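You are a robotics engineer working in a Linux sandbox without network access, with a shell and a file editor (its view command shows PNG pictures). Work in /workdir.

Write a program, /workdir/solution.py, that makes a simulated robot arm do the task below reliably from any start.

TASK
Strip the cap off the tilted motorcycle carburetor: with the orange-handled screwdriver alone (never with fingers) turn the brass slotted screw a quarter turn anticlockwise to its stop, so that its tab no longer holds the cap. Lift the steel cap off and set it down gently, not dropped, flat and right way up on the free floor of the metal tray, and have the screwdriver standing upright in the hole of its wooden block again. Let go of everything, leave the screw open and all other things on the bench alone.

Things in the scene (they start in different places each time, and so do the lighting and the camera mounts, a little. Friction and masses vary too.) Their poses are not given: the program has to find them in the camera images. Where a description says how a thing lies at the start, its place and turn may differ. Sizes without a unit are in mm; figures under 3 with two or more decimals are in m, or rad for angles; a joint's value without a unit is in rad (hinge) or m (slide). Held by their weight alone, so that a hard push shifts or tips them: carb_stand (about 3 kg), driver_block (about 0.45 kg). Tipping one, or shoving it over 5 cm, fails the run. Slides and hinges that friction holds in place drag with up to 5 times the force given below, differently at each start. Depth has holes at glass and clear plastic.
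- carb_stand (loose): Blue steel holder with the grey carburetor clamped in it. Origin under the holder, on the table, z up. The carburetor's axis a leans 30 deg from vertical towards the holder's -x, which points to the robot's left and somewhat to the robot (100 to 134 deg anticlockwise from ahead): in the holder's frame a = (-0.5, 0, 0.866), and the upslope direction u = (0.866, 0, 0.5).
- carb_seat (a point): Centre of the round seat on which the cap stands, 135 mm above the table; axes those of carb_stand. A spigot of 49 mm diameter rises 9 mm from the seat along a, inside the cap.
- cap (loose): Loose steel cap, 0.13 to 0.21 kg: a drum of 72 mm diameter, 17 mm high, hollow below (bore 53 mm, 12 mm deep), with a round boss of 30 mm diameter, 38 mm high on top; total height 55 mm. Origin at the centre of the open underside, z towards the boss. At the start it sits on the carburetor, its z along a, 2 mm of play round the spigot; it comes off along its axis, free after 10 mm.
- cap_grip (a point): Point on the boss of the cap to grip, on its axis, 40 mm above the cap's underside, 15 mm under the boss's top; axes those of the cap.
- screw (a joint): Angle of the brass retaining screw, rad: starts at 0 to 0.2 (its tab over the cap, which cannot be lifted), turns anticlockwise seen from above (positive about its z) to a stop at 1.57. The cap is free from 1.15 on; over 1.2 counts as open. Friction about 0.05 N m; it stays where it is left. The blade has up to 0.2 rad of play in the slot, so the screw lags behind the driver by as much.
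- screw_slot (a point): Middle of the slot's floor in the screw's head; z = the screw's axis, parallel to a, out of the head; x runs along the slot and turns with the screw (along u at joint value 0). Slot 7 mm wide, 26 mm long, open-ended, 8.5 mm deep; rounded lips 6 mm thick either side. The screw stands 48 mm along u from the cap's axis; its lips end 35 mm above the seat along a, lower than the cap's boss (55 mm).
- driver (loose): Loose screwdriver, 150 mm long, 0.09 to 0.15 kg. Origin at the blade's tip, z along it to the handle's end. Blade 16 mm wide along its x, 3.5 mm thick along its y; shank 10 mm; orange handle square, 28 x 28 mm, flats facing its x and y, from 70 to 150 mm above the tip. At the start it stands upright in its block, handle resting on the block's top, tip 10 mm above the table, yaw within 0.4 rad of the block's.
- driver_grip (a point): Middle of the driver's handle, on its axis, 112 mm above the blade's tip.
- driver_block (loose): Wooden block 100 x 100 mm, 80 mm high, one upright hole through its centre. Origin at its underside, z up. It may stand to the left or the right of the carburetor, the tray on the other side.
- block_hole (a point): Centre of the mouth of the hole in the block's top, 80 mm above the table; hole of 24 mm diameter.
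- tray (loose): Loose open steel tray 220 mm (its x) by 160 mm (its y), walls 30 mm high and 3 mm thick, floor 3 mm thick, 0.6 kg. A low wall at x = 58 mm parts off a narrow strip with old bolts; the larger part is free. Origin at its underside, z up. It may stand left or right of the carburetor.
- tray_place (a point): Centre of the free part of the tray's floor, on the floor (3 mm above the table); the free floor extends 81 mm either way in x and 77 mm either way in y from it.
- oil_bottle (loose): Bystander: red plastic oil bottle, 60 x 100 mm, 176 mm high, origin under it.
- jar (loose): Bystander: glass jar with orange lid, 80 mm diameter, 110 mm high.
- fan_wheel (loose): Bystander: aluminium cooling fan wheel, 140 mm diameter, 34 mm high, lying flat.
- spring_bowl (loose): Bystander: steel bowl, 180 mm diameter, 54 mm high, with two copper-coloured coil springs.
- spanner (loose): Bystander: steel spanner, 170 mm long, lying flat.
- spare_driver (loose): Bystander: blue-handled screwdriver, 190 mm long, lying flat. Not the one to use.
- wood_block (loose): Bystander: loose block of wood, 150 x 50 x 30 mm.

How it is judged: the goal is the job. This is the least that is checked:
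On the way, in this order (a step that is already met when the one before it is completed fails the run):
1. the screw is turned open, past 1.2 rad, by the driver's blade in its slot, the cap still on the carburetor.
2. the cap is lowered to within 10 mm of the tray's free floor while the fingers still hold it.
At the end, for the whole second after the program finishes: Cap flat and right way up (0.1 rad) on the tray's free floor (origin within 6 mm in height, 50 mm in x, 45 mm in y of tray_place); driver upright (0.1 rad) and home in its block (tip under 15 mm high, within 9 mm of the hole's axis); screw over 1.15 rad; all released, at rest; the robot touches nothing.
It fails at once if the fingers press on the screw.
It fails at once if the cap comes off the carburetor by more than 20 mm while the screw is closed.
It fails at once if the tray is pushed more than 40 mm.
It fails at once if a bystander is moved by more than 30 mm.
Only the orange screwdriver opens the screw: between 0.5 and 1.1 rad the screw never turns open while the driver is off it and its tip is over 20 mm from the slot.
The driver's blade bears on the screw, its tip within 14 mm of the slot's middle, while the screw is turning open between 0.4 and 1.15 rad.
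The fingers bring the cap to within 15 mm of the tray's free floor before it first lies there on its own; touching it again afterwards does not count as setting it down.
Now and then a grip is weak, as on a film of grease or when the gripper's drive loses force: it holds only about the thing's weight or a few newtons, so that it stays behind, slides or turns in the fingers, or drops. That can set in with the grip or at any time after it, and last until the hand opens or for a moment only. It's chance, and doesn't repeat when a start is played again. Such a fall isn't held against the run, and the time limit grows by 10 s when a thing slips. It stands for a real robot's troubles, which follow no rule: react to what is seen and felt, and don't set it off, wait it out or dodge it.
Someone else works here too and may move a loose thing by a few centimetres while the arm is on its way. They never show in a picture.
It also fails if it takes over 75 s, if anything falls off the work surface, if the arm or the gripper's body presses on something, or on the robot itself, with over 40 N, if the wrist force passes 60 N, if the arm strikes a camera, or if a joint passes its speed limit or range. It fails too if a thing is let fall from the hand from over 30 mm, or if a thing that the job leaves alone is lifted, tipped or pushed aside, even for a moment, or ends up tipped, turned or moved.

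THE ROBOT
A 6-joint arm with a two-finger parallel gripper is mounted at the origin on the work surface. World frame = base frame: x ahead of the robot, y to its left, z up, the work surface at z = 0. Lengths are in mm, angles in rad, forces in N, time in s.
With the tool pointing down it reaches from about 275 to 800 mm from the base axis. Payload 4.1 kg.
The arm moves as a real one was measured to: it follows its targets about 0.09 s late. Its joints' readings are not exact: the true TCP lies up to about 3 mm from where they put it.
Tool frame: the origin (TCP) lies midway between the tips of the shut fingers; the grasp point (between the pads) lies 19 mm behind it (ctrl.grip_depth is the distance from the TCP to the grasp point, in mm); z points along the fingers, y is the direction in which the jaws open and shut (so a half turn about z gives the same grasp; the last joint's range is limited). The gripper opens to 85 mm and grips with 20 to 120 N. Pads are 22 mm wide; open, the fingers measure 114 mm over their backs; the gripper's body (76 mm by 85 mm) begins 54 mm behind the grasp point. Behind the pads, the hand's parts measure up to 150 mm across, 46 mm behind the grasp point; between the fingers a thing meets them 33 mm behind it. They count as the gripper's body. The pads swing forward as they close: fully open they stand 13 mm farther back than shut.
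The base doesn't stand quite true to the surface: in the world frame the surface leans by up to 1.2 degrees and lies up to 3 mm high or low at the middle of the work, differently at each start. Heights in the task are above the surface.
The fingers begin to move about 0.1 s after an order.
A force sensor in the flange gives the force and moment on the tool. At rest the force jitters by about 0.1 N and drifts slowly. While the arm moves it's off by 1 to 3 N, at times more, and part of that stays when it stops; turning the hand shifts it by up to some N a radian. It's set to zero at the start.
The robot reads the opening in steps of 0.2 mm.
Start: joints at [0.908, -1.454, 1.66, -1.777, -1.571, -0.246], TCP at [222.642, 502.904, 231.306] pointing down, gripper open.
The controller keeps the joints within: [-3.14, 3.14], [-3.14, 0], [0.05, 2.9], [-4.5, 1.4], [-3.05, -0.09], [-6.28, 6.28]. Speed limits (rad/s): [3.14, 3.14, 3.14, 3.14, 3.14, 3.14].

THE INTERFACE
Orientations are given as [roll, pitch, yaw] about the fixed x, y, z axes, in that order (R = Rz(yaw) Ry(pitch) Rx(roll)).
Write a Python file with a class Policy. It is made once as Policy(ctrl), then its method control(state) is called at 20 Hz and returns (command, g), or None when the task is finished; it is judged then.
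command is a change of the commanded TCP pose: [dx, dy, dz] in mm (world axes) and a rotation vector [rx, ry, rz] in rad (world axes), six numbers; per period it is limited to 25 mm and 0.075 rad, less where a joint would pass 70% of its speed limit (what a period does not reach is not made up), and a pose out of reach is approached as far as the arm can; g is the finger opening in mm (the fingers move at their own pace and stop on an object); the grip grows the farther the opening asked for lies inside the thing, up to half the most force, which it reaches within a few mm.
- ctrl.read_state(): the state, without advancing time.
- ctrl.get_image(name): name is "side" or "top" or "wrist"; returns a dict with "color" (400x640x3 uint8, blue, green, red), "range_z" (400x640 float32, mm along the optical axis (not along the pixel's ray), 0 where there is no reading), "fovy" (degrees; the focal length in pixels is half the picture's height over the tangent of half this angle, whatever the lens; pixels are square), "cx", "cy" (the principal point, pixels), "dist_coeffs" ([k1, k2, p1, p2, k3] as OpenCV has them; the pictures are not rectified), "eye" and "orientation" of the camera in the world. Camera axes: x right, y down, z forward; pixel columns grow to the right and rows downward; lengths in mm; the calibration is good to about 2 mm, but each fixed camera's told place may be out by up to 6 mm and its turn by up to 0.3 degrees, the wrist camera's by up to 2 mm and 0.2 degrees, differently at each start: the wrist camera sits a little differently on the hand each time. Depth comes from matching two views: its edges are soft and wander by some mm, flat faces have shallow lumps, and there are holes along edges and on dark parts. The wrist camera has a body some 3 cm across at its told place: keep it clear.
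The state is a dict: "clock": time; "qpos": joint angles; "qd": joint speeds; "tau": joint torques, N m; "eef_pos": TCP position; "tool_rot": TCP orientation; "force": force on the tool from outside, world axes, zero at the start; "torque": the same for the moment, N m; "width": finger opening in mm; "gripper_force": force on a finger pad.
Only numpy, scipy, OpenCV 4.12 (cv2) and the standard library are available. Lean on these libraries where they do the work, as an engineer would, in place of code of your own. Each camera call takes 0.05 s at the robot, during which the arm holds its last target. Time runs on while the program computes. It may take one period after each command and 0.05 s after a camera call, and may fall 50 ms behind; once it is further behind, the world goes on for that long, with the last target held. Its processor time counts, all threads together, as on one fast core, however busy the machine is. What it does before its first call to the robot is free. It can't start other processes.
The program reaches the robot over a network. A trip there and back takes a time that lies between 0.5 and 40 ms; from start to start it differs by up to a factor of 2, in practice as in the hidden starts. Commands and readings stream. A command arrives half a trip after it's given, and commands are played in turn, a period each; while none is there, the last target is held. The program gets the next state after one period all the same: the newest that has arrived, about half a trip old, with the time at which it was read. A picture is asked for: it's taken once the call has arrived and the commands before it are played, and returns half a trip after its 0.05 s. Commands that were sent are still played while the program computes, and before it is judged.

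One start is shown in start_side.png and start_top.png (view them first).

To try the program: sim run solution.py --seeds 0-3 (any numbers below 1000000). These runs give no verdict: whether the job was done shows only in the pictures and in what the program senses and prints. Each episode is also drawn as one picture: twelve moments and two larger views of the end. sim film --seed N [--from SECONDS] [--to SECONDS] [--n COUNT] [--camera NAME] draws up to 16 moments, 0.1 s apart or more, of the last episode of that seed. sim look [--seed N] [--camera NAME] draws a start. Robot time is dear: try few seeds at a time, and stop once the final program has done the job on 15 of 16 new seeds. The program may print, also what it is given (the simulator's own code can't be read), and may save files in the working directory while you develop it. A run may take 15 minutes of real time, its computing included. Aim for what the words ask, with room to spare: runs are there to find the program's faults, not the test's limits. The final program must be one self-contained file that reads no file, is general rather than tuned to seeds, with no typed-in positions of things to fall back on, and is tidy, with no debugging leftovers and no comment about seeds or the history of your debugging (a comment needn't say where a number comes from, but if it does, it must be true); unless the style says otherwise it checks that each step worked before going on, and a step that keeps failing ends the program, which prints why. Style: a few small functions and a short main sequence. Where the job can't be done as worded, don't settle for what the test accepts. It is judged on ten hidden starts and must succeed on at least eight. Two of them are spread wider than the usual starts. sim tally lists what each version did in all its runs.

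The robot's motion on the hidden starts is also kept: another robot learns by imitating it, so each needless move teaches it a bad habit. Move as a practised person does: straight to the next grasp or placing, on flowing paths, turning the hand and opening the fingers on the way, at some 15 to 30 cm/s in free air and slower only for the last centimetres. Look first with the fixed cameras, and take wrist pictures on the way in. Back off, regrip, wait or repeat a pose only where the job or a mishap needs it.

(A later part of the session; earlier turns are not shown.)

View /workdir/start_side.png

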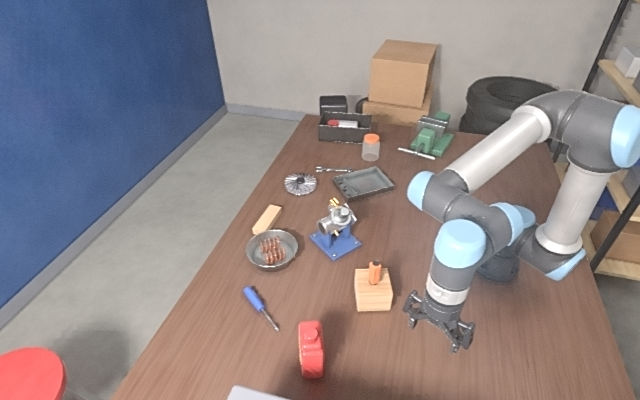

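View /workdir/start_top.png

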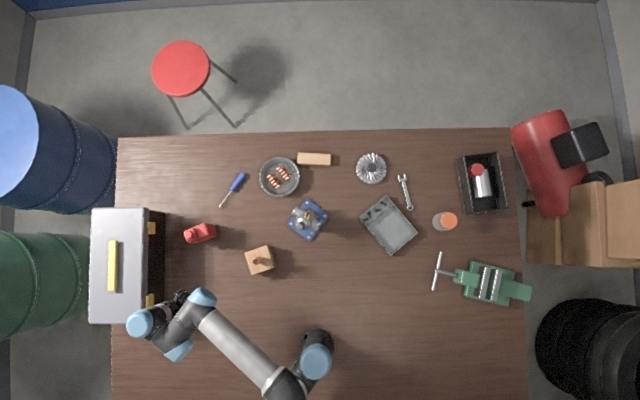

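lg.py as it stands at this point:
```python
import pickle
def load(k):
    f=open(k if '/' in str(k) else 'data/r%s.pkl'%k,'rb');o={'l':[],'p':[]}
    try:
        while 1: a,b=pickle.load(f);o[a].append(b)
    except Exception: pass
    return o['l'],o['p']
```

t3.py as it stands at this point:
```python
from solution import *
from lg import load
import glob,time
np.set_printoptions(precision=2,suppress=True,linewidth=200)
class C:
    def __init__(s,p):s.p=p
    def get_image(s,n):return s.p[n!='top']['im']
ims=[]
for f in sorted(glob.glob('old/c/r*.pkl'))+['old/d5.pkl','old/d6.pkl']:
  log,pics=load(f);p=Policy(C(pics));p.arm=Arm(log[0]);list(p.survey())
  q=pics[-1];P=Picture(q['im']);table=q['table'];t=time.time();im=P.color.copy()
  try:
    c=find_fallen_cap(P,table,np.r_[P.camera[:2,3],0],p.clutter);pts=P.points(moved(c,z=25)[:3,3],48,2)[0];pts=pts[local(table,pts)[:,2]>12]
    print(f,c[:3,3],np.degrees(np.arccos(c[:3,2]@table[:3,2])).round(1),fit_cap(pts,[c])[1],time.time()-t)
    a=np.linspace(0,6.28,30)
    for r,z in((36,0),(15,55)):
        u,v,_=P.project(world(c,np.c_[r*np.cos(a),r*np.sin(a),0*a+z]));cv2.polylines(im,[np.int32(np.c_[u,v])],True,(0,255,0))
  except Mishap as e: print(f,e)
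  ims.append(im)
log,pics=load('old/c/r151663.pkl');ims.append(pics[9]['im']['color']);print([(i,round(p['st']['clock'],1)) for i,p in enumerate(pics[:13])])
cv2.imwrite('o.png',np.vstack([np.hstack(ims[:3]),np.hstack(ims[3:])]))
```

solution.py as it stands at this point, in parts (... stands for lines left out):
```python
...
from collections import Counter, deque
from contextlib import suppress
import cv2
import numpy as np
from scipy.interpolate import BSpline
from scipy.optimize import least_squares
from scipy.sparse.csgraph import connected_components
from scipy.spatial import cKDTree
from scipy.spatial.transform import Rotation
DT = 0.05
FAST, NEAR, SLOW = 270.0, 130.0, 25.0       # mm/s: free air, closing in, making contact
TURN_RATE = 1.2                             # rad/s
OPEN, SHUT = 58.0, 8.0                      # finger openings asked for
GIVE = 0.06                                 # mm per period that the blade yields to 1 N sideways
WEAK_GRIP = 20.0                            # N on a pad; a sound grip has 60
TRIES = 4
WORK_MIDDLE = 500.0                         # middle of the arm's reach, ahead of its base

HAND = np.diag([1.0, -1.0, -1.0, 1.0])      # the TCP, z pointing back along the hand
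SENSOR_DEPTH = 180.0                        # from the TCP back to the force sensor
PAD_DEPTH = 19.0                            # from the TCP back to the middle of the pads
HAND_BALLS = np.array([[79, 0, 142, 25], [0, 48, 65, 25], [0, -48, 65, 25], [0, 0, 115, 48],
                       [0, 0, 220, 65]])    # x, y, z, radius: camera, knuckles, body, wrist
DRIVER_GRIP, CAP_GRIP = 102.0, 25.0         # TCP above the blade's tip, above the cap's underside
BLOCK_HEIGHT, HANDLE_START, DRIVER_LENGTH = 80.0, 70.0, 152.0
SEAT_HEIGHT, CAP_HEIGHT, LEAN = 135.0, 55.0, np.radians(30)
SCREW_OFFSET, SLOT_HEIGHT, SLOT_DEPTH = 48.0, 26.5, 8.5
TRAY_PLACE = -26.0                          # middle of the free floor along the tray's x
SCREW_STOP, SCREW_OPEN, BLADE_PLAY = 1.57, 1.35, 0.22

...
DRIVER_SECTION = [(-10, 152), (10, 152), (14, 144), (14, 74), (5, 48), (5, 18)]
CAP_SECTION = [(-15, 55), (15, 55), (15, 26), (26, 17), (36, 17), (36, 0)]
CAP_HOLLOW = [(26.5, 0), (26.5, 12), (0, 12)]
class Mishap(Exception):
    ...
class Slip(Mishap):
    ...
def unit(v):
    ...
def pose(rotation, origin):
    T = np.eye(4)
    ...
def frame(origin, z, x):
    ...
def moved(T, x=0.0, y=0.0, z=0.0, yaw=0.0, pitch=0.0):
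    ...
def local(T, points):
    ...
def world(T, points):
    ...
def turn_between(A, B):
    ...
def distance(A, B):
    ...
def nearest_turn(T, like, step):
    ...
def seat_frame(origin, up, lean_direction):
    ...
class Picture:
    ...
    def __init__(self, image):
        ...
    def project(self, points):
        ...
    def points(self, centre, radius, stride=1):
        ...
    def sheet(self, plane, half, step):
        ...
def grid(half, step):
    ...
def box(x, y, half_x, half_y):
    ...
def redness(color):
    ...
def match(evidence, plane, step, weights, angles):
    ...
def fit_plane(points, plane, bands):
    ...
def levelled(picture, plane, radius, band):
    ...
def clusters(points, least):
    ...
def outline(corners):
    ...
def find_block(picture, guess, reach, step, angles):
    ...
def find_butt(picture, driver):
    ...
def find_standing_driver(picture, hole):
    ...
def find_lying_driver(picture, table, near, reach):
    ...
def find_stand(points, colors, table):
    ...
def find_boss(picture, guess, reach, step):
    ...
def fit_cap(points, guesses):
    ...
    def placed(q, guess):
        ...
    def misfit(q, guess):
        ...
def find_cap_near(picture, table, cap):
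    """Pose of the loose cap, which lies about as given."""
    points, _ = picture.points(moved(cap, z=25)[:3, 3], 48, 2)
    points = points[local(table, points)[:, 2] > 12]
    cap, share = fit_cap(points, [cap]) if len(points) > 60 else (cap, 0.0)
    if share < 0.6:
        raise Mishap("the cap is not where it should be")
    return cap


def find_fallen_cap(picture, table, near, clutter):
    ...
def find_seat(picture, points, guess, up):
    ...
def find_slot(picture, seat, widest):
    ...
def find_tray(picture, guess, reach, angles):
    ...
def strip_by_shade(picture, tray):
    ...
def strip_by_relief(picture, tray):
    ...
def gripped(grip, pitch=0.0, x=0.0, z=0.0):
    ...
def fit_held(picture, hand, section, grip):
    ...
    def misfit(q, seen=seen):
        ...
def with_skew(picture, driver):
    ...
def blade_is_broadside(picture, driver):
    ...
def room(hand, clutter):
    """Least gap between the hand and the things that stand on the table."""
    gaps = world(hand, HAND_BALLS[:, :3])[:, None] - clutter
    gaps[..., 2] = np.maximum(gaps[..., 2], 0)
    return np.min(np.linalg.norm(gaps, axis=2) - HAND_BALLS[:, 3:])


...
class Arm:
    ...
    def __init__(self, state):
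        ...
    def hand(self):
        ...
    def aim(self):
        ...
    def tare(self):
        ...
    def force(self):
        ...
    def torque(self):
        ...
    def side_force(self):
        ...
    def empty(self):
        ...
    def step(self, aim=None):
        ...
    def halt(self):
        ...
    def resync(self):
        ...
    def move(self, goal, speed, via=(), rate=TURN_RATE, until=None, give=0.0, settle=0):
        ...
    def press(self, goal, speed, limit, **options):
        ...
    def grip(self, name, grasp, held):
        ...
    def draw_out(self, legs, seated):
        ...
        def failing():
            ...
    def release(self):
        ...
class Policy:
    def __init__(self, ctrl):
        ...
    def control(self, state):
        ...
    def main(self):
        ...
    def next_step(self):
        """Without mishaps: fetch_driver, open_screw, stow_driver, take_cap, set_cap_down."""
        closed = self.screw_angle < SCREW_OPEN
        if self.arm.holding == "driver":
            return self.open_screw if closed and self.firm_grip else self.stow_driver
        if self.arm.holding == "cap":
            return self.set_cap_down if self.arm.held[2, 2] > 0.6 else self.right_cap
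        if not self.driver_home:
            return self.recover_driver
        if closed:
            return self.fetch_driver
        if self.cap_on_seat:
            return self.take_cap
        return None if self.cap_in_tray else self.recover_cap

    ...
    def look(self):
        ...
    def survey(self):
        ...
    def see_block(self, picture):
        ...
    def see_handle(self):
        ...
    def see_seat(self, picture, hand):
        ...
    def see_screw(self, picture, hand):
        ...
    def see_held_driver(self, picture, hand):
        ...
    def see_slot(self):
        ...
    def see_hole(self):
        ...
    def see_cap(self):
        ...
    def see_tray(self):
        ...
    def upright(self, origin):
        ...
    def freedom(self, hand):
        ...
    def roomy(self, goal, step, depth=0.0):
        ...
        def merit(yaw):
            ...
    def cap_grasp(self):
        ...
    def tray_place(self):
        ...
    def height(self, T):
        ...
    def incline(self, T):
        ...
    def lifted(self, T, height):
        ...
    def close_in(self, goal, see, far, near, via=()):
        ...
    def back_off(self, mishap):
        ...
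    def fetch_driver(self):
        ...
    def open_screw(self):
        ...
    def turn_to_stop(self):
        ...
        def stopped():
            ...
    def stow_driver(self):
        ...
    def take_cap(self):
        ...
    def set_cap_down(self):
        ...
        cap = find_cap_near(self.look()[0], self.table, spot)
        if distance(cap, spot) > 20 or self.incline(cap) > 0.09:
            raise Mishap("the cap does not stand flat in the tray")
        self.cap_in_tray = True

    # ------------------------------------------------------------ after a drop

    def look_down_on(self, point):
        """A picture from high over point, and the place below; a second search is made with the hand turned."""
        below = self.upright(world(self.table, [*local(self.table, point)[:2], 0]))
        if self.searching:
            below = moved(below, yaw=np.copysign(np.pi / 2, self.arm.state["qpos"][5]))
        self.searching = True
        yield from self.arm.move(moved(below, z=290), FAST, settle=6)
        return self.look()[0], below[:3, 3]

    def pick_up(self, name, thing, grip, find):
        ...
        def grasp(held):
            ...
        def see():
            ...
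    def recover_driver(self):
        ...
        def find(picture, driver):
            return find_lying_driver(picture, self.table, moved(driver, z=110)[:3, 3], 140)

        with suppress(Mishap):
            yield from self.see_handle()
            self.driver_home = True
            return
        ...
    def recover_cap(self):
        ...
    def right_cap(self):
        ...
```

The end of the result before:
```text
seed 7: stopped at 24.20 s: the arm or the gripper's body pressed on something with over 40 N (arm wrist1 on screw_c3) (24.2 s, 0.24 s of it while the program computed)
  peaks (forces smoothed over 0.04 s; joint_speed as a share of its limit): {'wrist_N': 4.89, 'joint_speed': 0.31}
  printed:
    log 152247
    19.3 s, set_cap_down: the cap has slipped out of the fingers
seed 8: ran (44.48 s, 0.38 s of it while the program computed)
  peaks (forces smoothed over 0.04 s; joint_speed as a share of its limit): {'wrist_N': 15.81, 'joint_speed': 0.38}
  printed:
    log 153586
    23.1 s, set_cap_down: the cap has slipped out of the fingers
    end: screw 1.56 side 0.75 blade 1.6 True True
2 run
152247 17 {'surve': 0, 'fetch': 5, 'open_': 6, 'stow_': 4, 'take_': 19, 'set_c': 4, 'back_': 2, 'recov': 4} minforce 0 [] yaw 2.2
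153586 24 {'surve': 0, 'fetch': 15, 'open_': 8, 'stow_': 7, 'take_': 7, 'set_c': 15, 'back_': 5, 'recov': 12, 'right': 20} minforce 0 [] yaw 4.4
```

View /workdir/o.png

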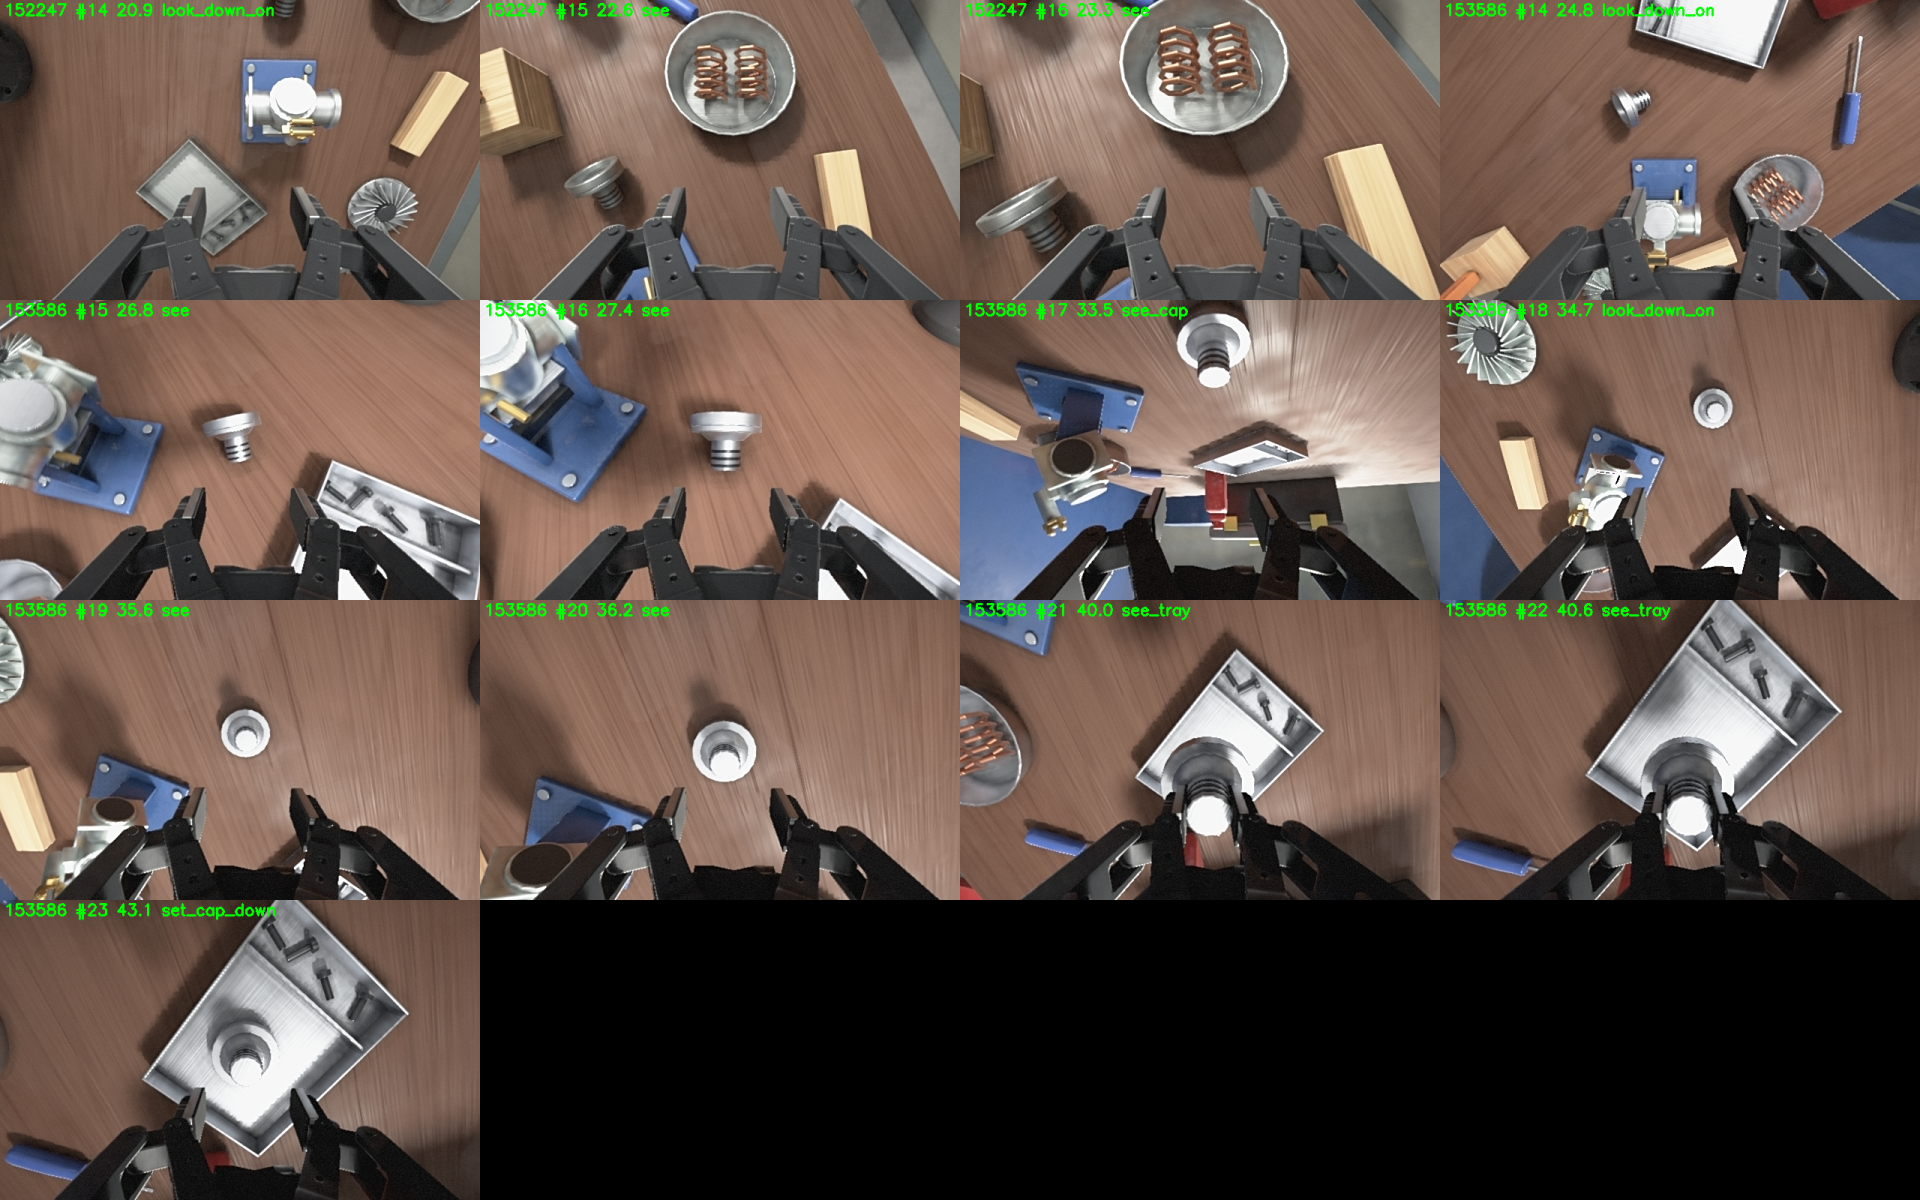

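```bash
cd /workdir; cp data/r*.pkl old/c/; python3 - <<'E'
s=open('solution.py').read()
def rep(a,b):
    global s
    assert s.count(a)==1,(s.count(a),a)
    s=s.replace(a,b)
rep('''    if share < 0.6:
        raise Mishap("the cap is not where it should be")
''','''    if share < 0.75 or np.sum(local(cap, points)[:, 2] > 32) < 0.1 * len(points):
        raise Mishap("the cap is not where it should be")
''')
rep('''    gaps = world(hand, HAND_BALLS[:, :3])[:, None] - clutter
''','''    centres = world(hand, HAND_BALLS[:, :3])
    centres[-1, :2] -= 100 * unit(centres[-1, :2])      # the first wrist joint lies towards the base
    gaps = centres[:, None] - clutter
''')
rep('''                       [0, 0, 220, 65]])    # x, y, z, radius: camera, knuckles, body, wrist
''','''                       [0, 0, 220, 65], [0, 0, 275, 75]])    # x, y, z, radius: camera, knuckles, body, wrist
''')
open('solution.py','w').write(s)
E
cat > t3.py <<'E'
from solution import *
from lg import load
import glob,time
np.set_printoptions(precision=1,suppress=True,linewidth=200)
class C:
    def __init__(s,p):s.p=p
    def get_image(s,n):return s.p[n!='top']['im']
for f in sorted(glob.glob('old/c/r*.pkl'))+['old/d5.pkl']:
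  log,pics=load(f);p=Policy(C(pics));p.arm=Arm(log[0]);list(p.survey())
  for i,q in enumerate(pics):
    if i>12 and (q['where'][-1] in('look_down_on','see','set_cap_down') or i==len(pics)-1):
      P=Picture(q['im']);table=q['table']
      try:
        c=find_fallen_cap(P,table,np.r_[P.camera[:2,3],0],p.clutter);pts=P.points(moved(c,z=25)[:3,3],48,2)[0];pts=pts[local(table,pts)[:,2]>12]
        print(f,i,q['where'][-1],c[:3,3],np.degrees(np.arccos(c[:3,2]@table[:3,2])).round(1),round(fit_cap(pts,[c])[1],2),np.mean(local(c,pts)[:,2]>32).round(2))
      except Mishap as e: print(f,i,e)
E
python3 t3.py; python3 -m pyflakes solution.py 2>/dev/null; awk 'length>118' solution.py; wc -l solution.py; sed -n '1,/^class Arm/p' solution.py
```

```text
old/c/r151663.pkl 26 recover_cap [720.9 -19.6  38.6] 120.0 0.9 0.24
old/c/r152247.pkl 14 the fallen cap is not to be seen
old/c/r152247.pkl 15 see [510.1 177.6  43.1] 118.0 1.0 0.2
old/c/r152247.pkl 16 see [509.7 177.2  42.9] 119.4 0.96 0.21
old/c/r153312.pkl 25 the fallen cap is not to be seen
old/c/r153586.pkl 14 look_down_on [445.9 103.6  39.8] 118.8 0.93 0.22
old/c/r153586.pkl 15 see [445.5 105.   38.7] 118.6 1.0 0.26
old/c/r153586.pkl 16 see [445.1 104.7  39.2] 118.5 1.0 0.25
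old/c/r153586.pkl 18 look_down_on [412.7 -21.3   1.9] 0.8 0.95 0.26
old/c/r153586.pkl 19 see [412.5 -20.5   2.2] 0.5 0.99 0.26
old/c/r153586.pkl 20 see [413.  -21.4   2.1] 0.3 0.97 0.29
old/c/r153586.pkl 23 set_cap_down [446.3 344.9   4.4] 0.6 0.99 0.3
old/c/r154399.pkl 26 recover_cap [426.4 259.3  12.8] 21.8 0.9 0.22
old/d5.pkl 32 recover_cap [358.6 437.7  12.9] 0.1 0.95 0.25
        spot = self.upright(max(bare, key=lambda p: min(np.linalg.norm(p - T[:3, 3]) for T in (self.tray, self.hole))))
1009 solution.py
"""Open the carburetor's screw with the driver, put the driver back, set the cap in the tray.

Lengths are in mm.  Poses are 4 x 4 matrices; the z axis of a thing points up, or out of it.
Motions are generators that yield one command per control period.
"""
from collections import Counter, deque
from contextlib import suppress

import cv2
import numpy as np
from scipy.interpolate import BSpline
from scipy.optimize import least_squares
from scipy.sparse.csgraph import connected_components
from scipy.spatial import cKDTree
from scipy.spatial.transform import Rotation

DT = 0.05
FAST, NEAR, SLOW = 270.0, 130.0, 25.0       # mm/s: free air, closing in, making contact
TURN_RATE = 1.2                             # rad/s
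OPEN, SHUT = 58.0, 8.0                      # finger openings asked for
GIVE = 0.06                                 # mm per period that the blade yields to 1 N sideways
WEAK_GRIP = 20.0                            # N on a pad; a sound grip has 60
TRIES = 4
WORK_MIDDLE = 500.0                         # middle of the arm's reach, ahead of its base

HAND = np.diag([1.0, -1.0, -1.0, 1.0])      # the TCP, z pointing back along the hand
SENSOR_DEPTH = 180.0                        # from the TCP back to the force sensor
PAD_DEPTH = 19.0                            # from the TCP back to the middle of the pads
HAND_BALLS = np.array([[79, 0, 142, 25], [0, 48, 65, 25], [0, -48, 65, 25], [0, 0, 115, 48],
                       [0, 0, 220, 65], [0, 0, 275, 75]])    # x, y, z, radius: camera, knuckles, body, wrist
DRIVER_GRIP, CAP_GRIP = 102.0, 25.0         # TCP above the blade's tip, above the cap's underside
BLOCK_HEIGHT, HANDLE_START, DRIVER_LENGTH = 80.0, 70.0, 152.0
SEAT_HEIGHT, CAP_HEIGHT, LEAN = 135.0, 55.0, np.radians(30)
SCREW_OFFSET, SLOT_HEIGHT, SLOT_DEPTH = 48.0, 26.5, 8.5
TRAY_PLACE = -26.0                          # middle of the free floor along the tray's x
SCREW_STOP, SCREW_OPEN, BLADE_PLAY = 1.57, 1.35, 0.22

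# Sections (x, z) through the driver and the cap, as far as the wrist camera sees them when held.
DRIVER_SECTION = [(-10, 152), (10, 152), (14, 144), (14, 74), (5, 48), (5, 18)]
CAP_SECTION = [(-15, 55), (15, 55), (15, 26), (26, 17), (36, 17), (36, 0)]
CAP_HOLLOW = [(26.5, 0), (26.5, 12), (0, 12)]


class Mishap(Exception):
    """A step did not work; it may be tried again."""


class Slip(Mishap):
    """The grip is not to be trusted."""


# ---------------------------------------------------------------- geometry

def unit(v):
    return v / np.linalg.norm(v)


def pose(rotation, origin):
    T = np.eye(4)
    T[:3, :3], T[:3, 3] = rotation, origin
    return T


def frame(origin, z, x):
    """Pose with the given z axis, its x axis as near to x as can be."""
    z = unit(np.asarray(z, float))
    y = unit(np.cross(z, x))
    return pose(np.column_stack([np.cross(y, z), y, z]), origin)


def moved(T, x=0.0, y=0.0, z=0.0, yaw=0.0, pitch=0.0):
    """T shifted, then turned, in its own axes."""
    return T @ pose(Rotation.from_euler("ZY", [yaw, pitch]).as_matrix(), [x, y, z])


def local(T, points):
    return (points - T[:3, 3]) @ T[:3, :3]


def world(T, points):
    return np.asarray(points) @ T[:3, :3].T + T[:3, 3]


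def turn_between(A, B):
    return Rotation.from_matrix(B[:3, :3] @ A[:3, :3].T).as_rotvec()


def distance(A, B):
    return np.linalg.norm(A[:3, 3] - B[:3, 3])


def nearest_turn(T, like, step):
    """T turned about its z by the multiple of step that brings it nearest to the pose like."""
    x, y, _ = T[:3, :3].T @ like[:3, 0]
    return moved(T, yaw=step * np.round(np.arctan2(y, x) / step))


def seat_frame(origin, up, lean_direction):
    """The carburetor's axes: z along its leaning axis, x upslope."""
    return moved(frame(origin, up, -lean_direction), pitch=-LEAN)


# ---------------------------------------------------------------- vision

class Picture:
    """A colour and depth image with its camera's model."""

    def __init__(self, image):
        self.color, self.depth = image["color"], image["range_z"]
        focal = self.depth.shape[0] / 2 / np.tan(np.radians(image["fovy"]) / 2)
        self.K = np.array([[focal, 0, image["cx"]], [0, focal, image["cy"]], [0, 0, 1]])
        self.distortion = np.asarray(image["dist_coeffs"], float)
        self.camera = pose(Rotation.from_euler("xyz", image["orientation"]).as_matrix(), image["eye"])
        self.smooth = (self.depth > 0) & (cv2.dilate(self.depth, None) < 1.06 * self.depth)

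    def project(self, points):
        """Pixel columns, pixel rows and depths of world points."""
        k1, k2, p1, p2, k3 = self.distortion
        x, y, z = np.moveaxis(local(self.camera, points), -1, 0)
        x, y = (np.clip(c / np.maximum(z, 1.0), -1.5, 1.5) for c in (x, y))
        r2 = x * x + y * y
        radial = 1 + r2 * (k1 + r2 * (k2 + r2 * k3))
        u = x * radial + 2 * p1 * x * y + p2 * (r2 + 2 * x * x)
        v = y * radial + 2 * p2 * x * y + p1 * (r2 + 2 * y * y)
        return u * self.K[0, 0] + self.K[0, 2], v * self.K[1, 1] + self.K[1, 2], z

    def points(self, centre, radius, stride=1):
        """World points seen within radius of centre, and their colours; smeared edges left out."""
        u, v, z = self.project(centre)
        reach = 1.3 * radius * self.K[0, 0] / max(z, 1.0)
        top, bottom, left, right = (max(int(c), 0) for c in (v - reach, v + reach, u - reach, u + reach))
        window = np.s_[top:bottom:stride, left:right:stride]
        rows, cols = np.nonzero(self.smooth[window] & (abs(self.depth[window] - z) < radius))
        rows, cols = top + rows * stride, left + cols * stride
        if not len(rows):
            raise Mishap("the camera sees nothing where something should be")
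        rays = cv2.undistortPoints(np.float32([cols, rows]).T[:, None], self.K, self.distortion)[:, 0]
        points = world(self.camera, np.c_[rays, np.ones(len(rays))] * self.depth[rows, cols, None])
        keep = np.linalg.norm(points - centre, axis=1) < radius
        return points[keep], self.color[rows[keep], cols[keep]].astype(np.float32)

    def sheet(self, plane, half, step):
        """The picture laid onto a square of plane: colours, and how far behind it things lie."""
        x, y = grid(half, step)
        u, v, z = self.project(world(plane, np.dstack([x, y, 0 * x])))
        u, v = np.float32(u), np.float32(v)
        depth = cv2.remap(self.depth, u, v, cv2.INTER_NEAREST)
        color = cv2.remap(self.color, u, v, cv2.INTER_LINEAR).astype(np.float32)
        return color, np.where(depth > 0, depth - z, np.nan)


def grid(half, step):
    axis = np.arange(-round(half / step), round(half / step) + 1) * step
    return np.meshgrid(axis, axis)


def box(x, y, half_x, half_y):
    return (abs(x) <= half_x) & (abs(y) <= half_y)


def redness(color):
    blue, green, red = np.moveaxis(color + 1.0, -1, 0)
    return 3 * (red - (blue + green) / 2) / (blue + green + red)


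def match(evidence, plane, step, weights, angles):
    """Pose in plane at which a pattern of weights agrees best with a sheet, and the agreement."""
    evidence, weights = np.float32(evidence), np.float32(weights / abs(weights).sum())
    middle = (len(weights) - 1) / 2
    best = (-np.inf,)
    for angle in angles:
        turn = cv2.getRotationMatrix2D((middle, middle), -np.degrees(angle), 1)
        scores = cv2.matchTemplate(evidence, cv2.warpAffine(weights, turn, weights.shape), cv2.TM_CCORR)
        _, score, _, at = cv2.minMaxLoc(scores)
        best = max(best, (score, angle, at))
    score, angle, at = best
    dx, dy = (np.array(at) - (len(scores) - 1) / 2) * step
    return moved(plane, dx, dy, yaw=angle), score


def fit_plane(points, plane, bands):
    """The plane refitted to the points that lie within ever narrower bands round it."""
    for band in bands:
        p = local(plane, points)
        p = p[abs(p[:, 2]) < band]
        if len(p) < 50:
            raise Mishap("a flat face is not where it should be")
        a, b, c = np.linalg.lstsq(np.c_[p[:, :2], np.ones(len(p))], p[:, 2], rcond=None)[0]
        plane = plane @ frame([0, 0, c], [-a, -b, 1], [1, 0, 0])
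    return plane


def levelled(picture, plane, radius, band):
    """The plane shifted along its z onto the face that is seen near its origin."""
    heights = local(plane, picture.points(plane[:3, 3], radius, 1 + radius // 25)[0])[:, 2]
    heights = heights[abs(heights) < band]
    if len(heights) < 20:
        raise Mishap("a flat face is not where it should be")
    return moved(plane, z=np.median(heights))


def clusters(points, least):
    """The groups of neighbouring points, largest first."""
    tree = cKDTree(points[np.unique(np.round(points / 3), axis=0, return_index=True)[1]])
    count, labels = connected_components(tree.sparse_distance_matrix(tree, 6.5), directed=False)
    groups = (tree.data[labels == i] for i in range(count))
    return sorted((group for group in groups if len(group) >= least), key=len, reverse=True)


def outline(corners):
    """Points along a polyline, ready for distance queries."""
    corners = np.array(corners, float)
    return cKDTree(np.vstack([np.linspace(a, b, int(4 * np.linalg.norm(b - a)))
                              for a, b in zip(corners, corners[1:])]))


def find_block(picture, guess, reach, step, angles):
    """Pose of the hole's mouth: the middle of a square wooden face at the block's height."""
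    color, behind = picture.sheet(guess, reach + 80, step)
    face = (abs(behind) < 5 + step) & (color[..., 2] > color[..., 0])
    x, y = grid(80, step)
    weights = 2.0 * box(x, y, 50, 50) * (np.hypot(x, y) > 12) - box(x, y, 62, 62)
    hole, score = match(1.0 * face - (behind > 5 + step), guess, step, weights, angles)
    if score < 0.4:
        raise Mishap("the driver's block is not to be seen")
    return hole


def find_butt(picture, driver):
    """The driver's pose centred on the outline of its handle's round black end."""
    butt, step = moved(driver, z=DRIVER_LENGTH), 0.25
    color = np.log(cv2.GaussianBlur(picture.sheet(butt, 15.5, step)[0], (0, 0), 1.5) + 20)
    edges = np.linalg.norm(np.gradient(color[..., 2]), axis=0)
    ring = np.exp(-((np.hypot(*grid(12.5, step)) - 10.7) / 0.6) ** 2)
    return moved(match(np.minimum(edges, 0.04), butt, step, ring, [0])[0], z=-DRIVER_LENGTH)


def find_standing_driver(picture, hole):
    """Pose of the driver that stands in the block, but for quarter turns."""
    top = moved(hole, z=DRIVER_LENGTH - HANDLE_START)
    p = local(top, picture.points(top[:3, 3], 45)[0])
    p = p[(np.hypot(p[:, 0], p[:, 1]) < 28) & (abs(p[:, 2]) < 14)]
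    if len(p) < 80 or abs(np.percentile(p[:, 2], 75)) > 4:
        raise Mishap("the driver is not home in its block")
    end = np.percentile(p[:, 2], 75)
    x, y, _ = p[p[:, 2] > end - 1.5].mean(axis=0)
    angle = cv2.minAreaRect(np.float32(p[p[:, 2] > end - 9, :2]))[2]
    return find_butt(picture, moved(top, x, y, end - DRIVER_LENGTH, yaw=np.radians(angle)))


def find_lying_driver(picture, table, near, reach):
    """Pose of the fallen driver, x up: an orange bar of the handle's size with a shank at one end."""
    points, colors = picture.points(near, reach, 2)
    raised = local(table, points)[:, 2] > 9
    orange = points[(local(table, points)[:, 2] > 20) & (redness(colors) > 0.15)]
    for part in clusters(orange, 100):
        axis = np.linalg.svd(part - part.mean(axis=0), full_matrices=False)[2][0]
        bar = frame(part.mean(axis=0), axis, table[:3, 2])
        low, high = np.percentile(local(bar, part), [2, 98], axis=0)
        if 62 < high[2] - low[2] < 90 and 19 < high[1] - low[1] < 38:
            bar = moved(bar, high[0] - 15, (low[1] + high[1]) / 2, (low[2] + high[2]) / 2)
            x, y, z = local(bar, points[raised]).T
            past_end = (abs(x) < 10) & (abs(abs(z) - 75) < 28)
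            votes = np.sign(z) * past_end * (2 * (abs(y) < 10) - 1) * (abs(y) < 22)
            if abs(votes.sum()) > 10:
                return moved(frame(bar[:3, 3], -votes.sum() * axis, table[:3, 2]), z=-110)
    raise Mishap("the fallen driver is not to be seen")


def find_stand(points, colors, table):
    """Rough pose of the seat, from the two highest parts over the blue holder: boss and screw."""
    p = local(table, points)
    blue = p[(redness(colors) < -0.2) & (p[:, 2] < 60), :2]
    high = p[(abs(p[:, 2] - 175) < 35) & (redness(colors) < 0.35)]
    if len(blue) < 20 or len(high) < 20:
        raise Mishap("the carburetor is not to be seen")
    support = cKDTree(blue).query_ball_point(high[:, :2], 80, return_length=True)
    high = high[np.linalg.norm(high[:, :2] - high[support.argmax(), :2], axis=1) < 85]
    high = high[high[:, 2] > np.percentile(high[:, 2], 90) - 14, :2]
    axis = np.linalg.svd(high - high.mean(axis=0), full_matrices=False)[2][0]
    axis *= np.sign(axis[1])                # the carburetor leans to the robot's left
    origin = world(table, [*(high.mean(axis=0) - 4 * axis), SEAT_HEIGHT])
    return seat_frame(origin, table[:3, 2], table[:3, :2] @ axis)


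def find_boss(picture, guess, reach, step):
    """Pose of the top of the cap's boss: a 30 mm disc in the plane of guess."""
    _, behind = picture.sheet(guess, reach + 22, step)
    radius = np.hypot(*grid(22, step))
    evidence = 1.0 * (abs(behind) < 1.5 + step) - (behind > 1.5 + step)
    boss, score = match(evidence, guess, step, 2.0 * (radius < 15) - (radius < 21), [0])
    if score < 0.4:
        raise Mishap("the cap's boss is not to be seen")
    return boss


def fit_cap(points, guesses):
    """The cap's pose that fits the points best, starting from each guess, and the share that fit."""
    edge = outline(CAP_SECTION + CAP_HOLLOW)
    points = points[::len(points) // 150 + 1]

    def placed(q, guess):
        return guess @ pose(Rotation.from_rotvec([*q[3:] / 40, 0]).as_matrix(), q[:3])

    def misfit(q, guess):
        x, y, z = local(placed(q, guess), points).T
        return edge.query(np.c_[np.hypot(x, y), z])[0]

    fits = [(least_squares(misfit, np.ones(5), args=(guess,), loss="cauchy", f_scale=2, diff_step=0.05,
                           max_nfev=25), guess) for guess in guesses]
    fit, guess = min(fits, key=lambda pair: pair[0].cost)
    return placed(fit.x, guess), np.mean(fit.fun < 2.5)


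def find_cap_near(picture, table, cap):
    """Pose of the loose cap, which lies about as given."""
    points, _ = picture.points(moved(cap, z=25)[:3, 3], 48, 2)
    points = points[local(table, points)[:, 2] > 12]
    cap, share = fit_cap(points, [cap]) if len(points) > 60 else (cap, 0.0)
    if share < 0.75 or np.sum(local(cap, points)[:, 2] > 32) < 0.1 * len(points):
        raise Mishap("the cap is not where it should be")
    return cap


def find_fallen_cap(picture, table, near, clutter):
    """Pose of the fallen cap: a grey thing of its height where none stood at the start."""
    points, colors = picture.points(near, 330, 2)
    height = local(table, points)[:, 2]
    tops = points[(abs(height - 60) < 22) & (abs(redness(colors)) < 0.2)]
    tops = tops[cKDTree(clutter[:, :2]).query(tops[:, :2])[0] > 14]
    for part in clusters(tops, 30)[:3]:
        middle = moved(table, *local(table, part.mean(axis=0))[:2], z=30)
        around = points[(np.linalg.norm(points - middle[:3, 3], axis=1) < 55) & (height > 12)]
        guesses = [moved(moved(middle, yaw=yaw, pitch=pitch), z=-20)
                   for pitch in (0.4, 2.1) for yaw in np.arange(0, 2 * np.pi, np.pi / 3)]
        if len(around) > 60:
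            with suppress(Mishap):
                return find_cap_near(picture, table, fit_cap(around, guesses)[0])
    raise Mishap("the fallen cap is not to be seen")


def find_seat(picture, points, guess, up):
    """Pose of the cap on the carburetor, from its boss's top and the screw's head beside it."""
    top = moved(guess, z=CAP_HEIGHT)
    for rough in (True, False):
        p = local(top, points)
        p = p[(np.hypot(p[:, 0], p[:, 1]) < (90 if rough else 11)) & (abs(p[:, 2]) < 35)]
        if len(p) < 40:
            raise Mishap("the carburetor is not to be seen")
        if rough:
            top = moved(top, *np.median(p[p[:, 2] > np.sort(p[:, 2])[-35] - 3], axis=0))
        else:
            top = find_boss(picture, moved(top, z=np.median(p[:, 2])), 6, 0.7)
        p = local(top, points)
        head = p[(abs(np.hypot(p[:, 0], p[:, 1]) - 50) < 14) & (abs(p[:, 2] + 20) < 6) & (p[:, 0] > 20)]
        if len(head) < 12:
            raise Mishap("the screw is not to be seen")
        across = np.percentile(head[:, 1], [8, 92]).mean()
        top = seat_frame(top[:3, 3], up, top[:3, 3] - world(top, [SCREW_OFFSET, across, -20]))
    if abs((top[:3, 3] - guess[:3, 3]) @ up - CAP_HEIGHT * np.cos(LEAN)) > 14:
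        raise Mishap("the cap is not on the carburetor")
    return moved(top, z=-CAP_HEIGHT)


def find_slot(picture, seat, widest):
    """Pose of the slot's floor and the screw's angle: a dark strip between two brass lips."""
    sheen = SLOT_DEPTH - 2                  # the lips shine near their tops
    slot = start = moved(seat, x=SCREW_OFFSET, z=SLOT_HEIGHT + sheen)
    for reach, step, angles in ((8, 1.0, np.arange(-0.15, widest, 0.15)), (2, 0.4, np.arange(-0.09, 0.1, 0.03))):
        x, y = grid(19, step)
        lips, past_lips = box(x, abs(y) - 6.5, 13, 2.5), box(abs(x) - 15.5, abs(y) - 7.5, 2, 2)
        strip = box(x, y, 13, 3.3)
        weights = 1.0 * lips - past_lips - strip * (lips.sum() - past_lips.sum()) / strip.sum()
        color, behind = picture.sheet(slot, 19 + reach, step)
        yellow = np.clip(color[..., 1] - color[..., 0], 0, None)
        bright = color[..., 1:].mean(axis=2) * ~(behind > 12)
        evidence = sum(c / max(np.percentile(c, 95), 1) for c in (yellow, bright))
        evidence[behind < -15] = 0.8        # hidden by the blade: neither lip nor strip
        slot, score = match(evidence, slot, step, weights, angles)
    if score < 0.15:
        raise Mishap("the screw's slot is not to be seen")
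    return moved(slot, z=-sheen), turn_between(start, slot) @ seat[:3, 2]


def find_tray(picture, guess, reach, angles):
    """Pose of the tray's underside: a grey oblong on the reddish bench."""
    step, plane = 5.0, moved(guess, z=15)
    x, y = grid(170, step)
    weights = 2.0 * box(x, y, 112, 82) - box(x, y, 136, 106)
    color, behind = picture.sheet(plane, reach + 170, step)
    red, low = redness(color), abs(behind) < 45
    if low.sum() < 500:
        raise Mishap("the tray is not to be seen")
    bench = np.percentile(red[low], 75)
    evidence = np.clip(2.0 - 4 * red / max(bench, 0.1), -1, 1) * low
    tray, score = match(evidence, plane, step, weights, angles)
    if score < 0.2:
        raise Mishap("the tray is not to be seen")
    return moved(tray, z=-15)


def strip_by_shade(picture, tray):
    """The tray's pose turned so that its x points to the end that dark bolts make blotchy."""
    gray = picture.sheet(moved(tray, z=6), 96, 2.0)[0].mean(axis=2)
    x, y = grid(96, 2.0)
    ahead, behind = (gray[abs(y[:, 0]) < 52][:, end * x[0] > 64].std(axis=0).mean() for end in (1, -1))
    return tray if ahead > behind else moved(tray, yaw=np.pi)


def strip_by_relief(picture, tray):
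    """The tray's pose, turned round if the parting wall and the bolts are seen at its other end."""
    _, behind = picture.sheet(levelled(picture, moved(tray, z=3), 70, 12), 96, 2.0)
    x, y = grid(96, 2.0)
    relief = []
    for end in (1, -1):
        gaps = behind[box(x - end * 68, y, 22, 55)]
        seen = np.mean(abs(gaps) < 30)
        relief.append((np.mean((gaps < -4) & (gaps > -30)) - 0.09 * seen) * seen)
    return moved(tray, yaw=np.pi) if relief[1] > relief[0] + 0.04 else tray


def gripped(grip, pitch=0.0, x=0.0, z=0.0):
    """Pose in the hand of a thing gripped at that height, swung about the pads and slid by x, z."""
    return moved(moved(np.eye(4), x, 0, z + PAD_DEPTH, pitch=pitch), z=-grip - PAD_DEPTH)


def fit_held(picture, hand, section, grip):
    """Pose in the hand of a held thing, from its section between the pads."""
    edge = outline(np.subtract(section, [0, grip + PAD_DEPTH]))
    p = local(hand, picture.points(hand[:3, 3], 90, 2)[0])
    p = p[(abs(p[:, 1]) < 3) & (p[:, 2] < 58)]
    p = p[np.unique(np.round(p[:, ::2]), axis=0, return_index=True)[1]]
    seen = p[:, 0] + 1j * (p[:, 2] - PAD_DEPTH)

    def misfit(q, seen=seen):
        turned = (seen - q[1] - 1j * q[2]) * np.exp(1j * q[0])
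        return np.minimum(edge.query(np.stack([turned.real, turned.imag], -1), distance_upper_bound=5)[0], 5)

    starts = np.array([(pitch, x, z) for pitch in np.arange(-1.1, 0.75, 0.1) for x in (-6, 0.1, 6)
                       for z in range(-35, 14, 6)])
    start = starts[misfit(starts.T[..., None], seen[::len(seen) // 30 + 1]).sum(axis=1).argmin()]
    if len(seen) > 30:
        fit = least_squares(misfit, start, loss="cauchy", x_scale=[0.02, 1, 1], ftol=1e-3, max_nfev=20)
        if np.sum(fit.fun < 1.5) > 30:
            return gripped(grip, *fit.x)
    raise Slip("the thing in the hand is not where it should be")


def with_skew(picture, driver):
    """The held driver's pose, tipped sideways if its shank is seen well off the hand's middle."""
    x, y, z = local(driver, picture.points(moved(driver, z=30)[:3, 3], 35)[0]).T
    y = y[(abs(x - 4) < 4) & (abs(z - 30) < 12)]
    if len(y) < 15 or abs(np.median(y)) < 3:
        return driver
    pivot = DRIVER_LENGTH - 15
    skew = Rotation.from_euler("x", np.arctan2(np.median(y), pivot - 30)).as_matrix()
    return moved(driver @ pose(skew, [0, 0, pivot]), z=-pivot)


def blade_is_broadside(picture, driver):
    """Whether the blade's flat, not its edge, faces along the x of the driver's pose."""
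    _, behind = picture.sheet(moved(driver, z=2, pitch=np.pi / 2), 12, 0.5)
    last_bit = abs(grid(12, 0.5)[0][0]) <= 6
    width = 0.5 * np.sum(behind[:, last_bit] < 14, axis=0).mean()
    return width > 11.5


def room(hand, clutter):
    """Least gap between the hand and the things that stand on the table."""
    centres = world(hand, HAND_BALLS[:, :3])
    centres[-1, :2] -= 100 * unit(centres[-1, :2])      # the first wrist joint lies towards the base
    gaps = centres[:, None] - clutter
    gaps[..., 2] = np.maximum(gaps[..., 2], 0)
    return np.min(np.linalg.norm(gaps, axis=2) - HAND_BALLS[:, 3:])


# ---------------------------------------------------------------- motion

class Arm:
```

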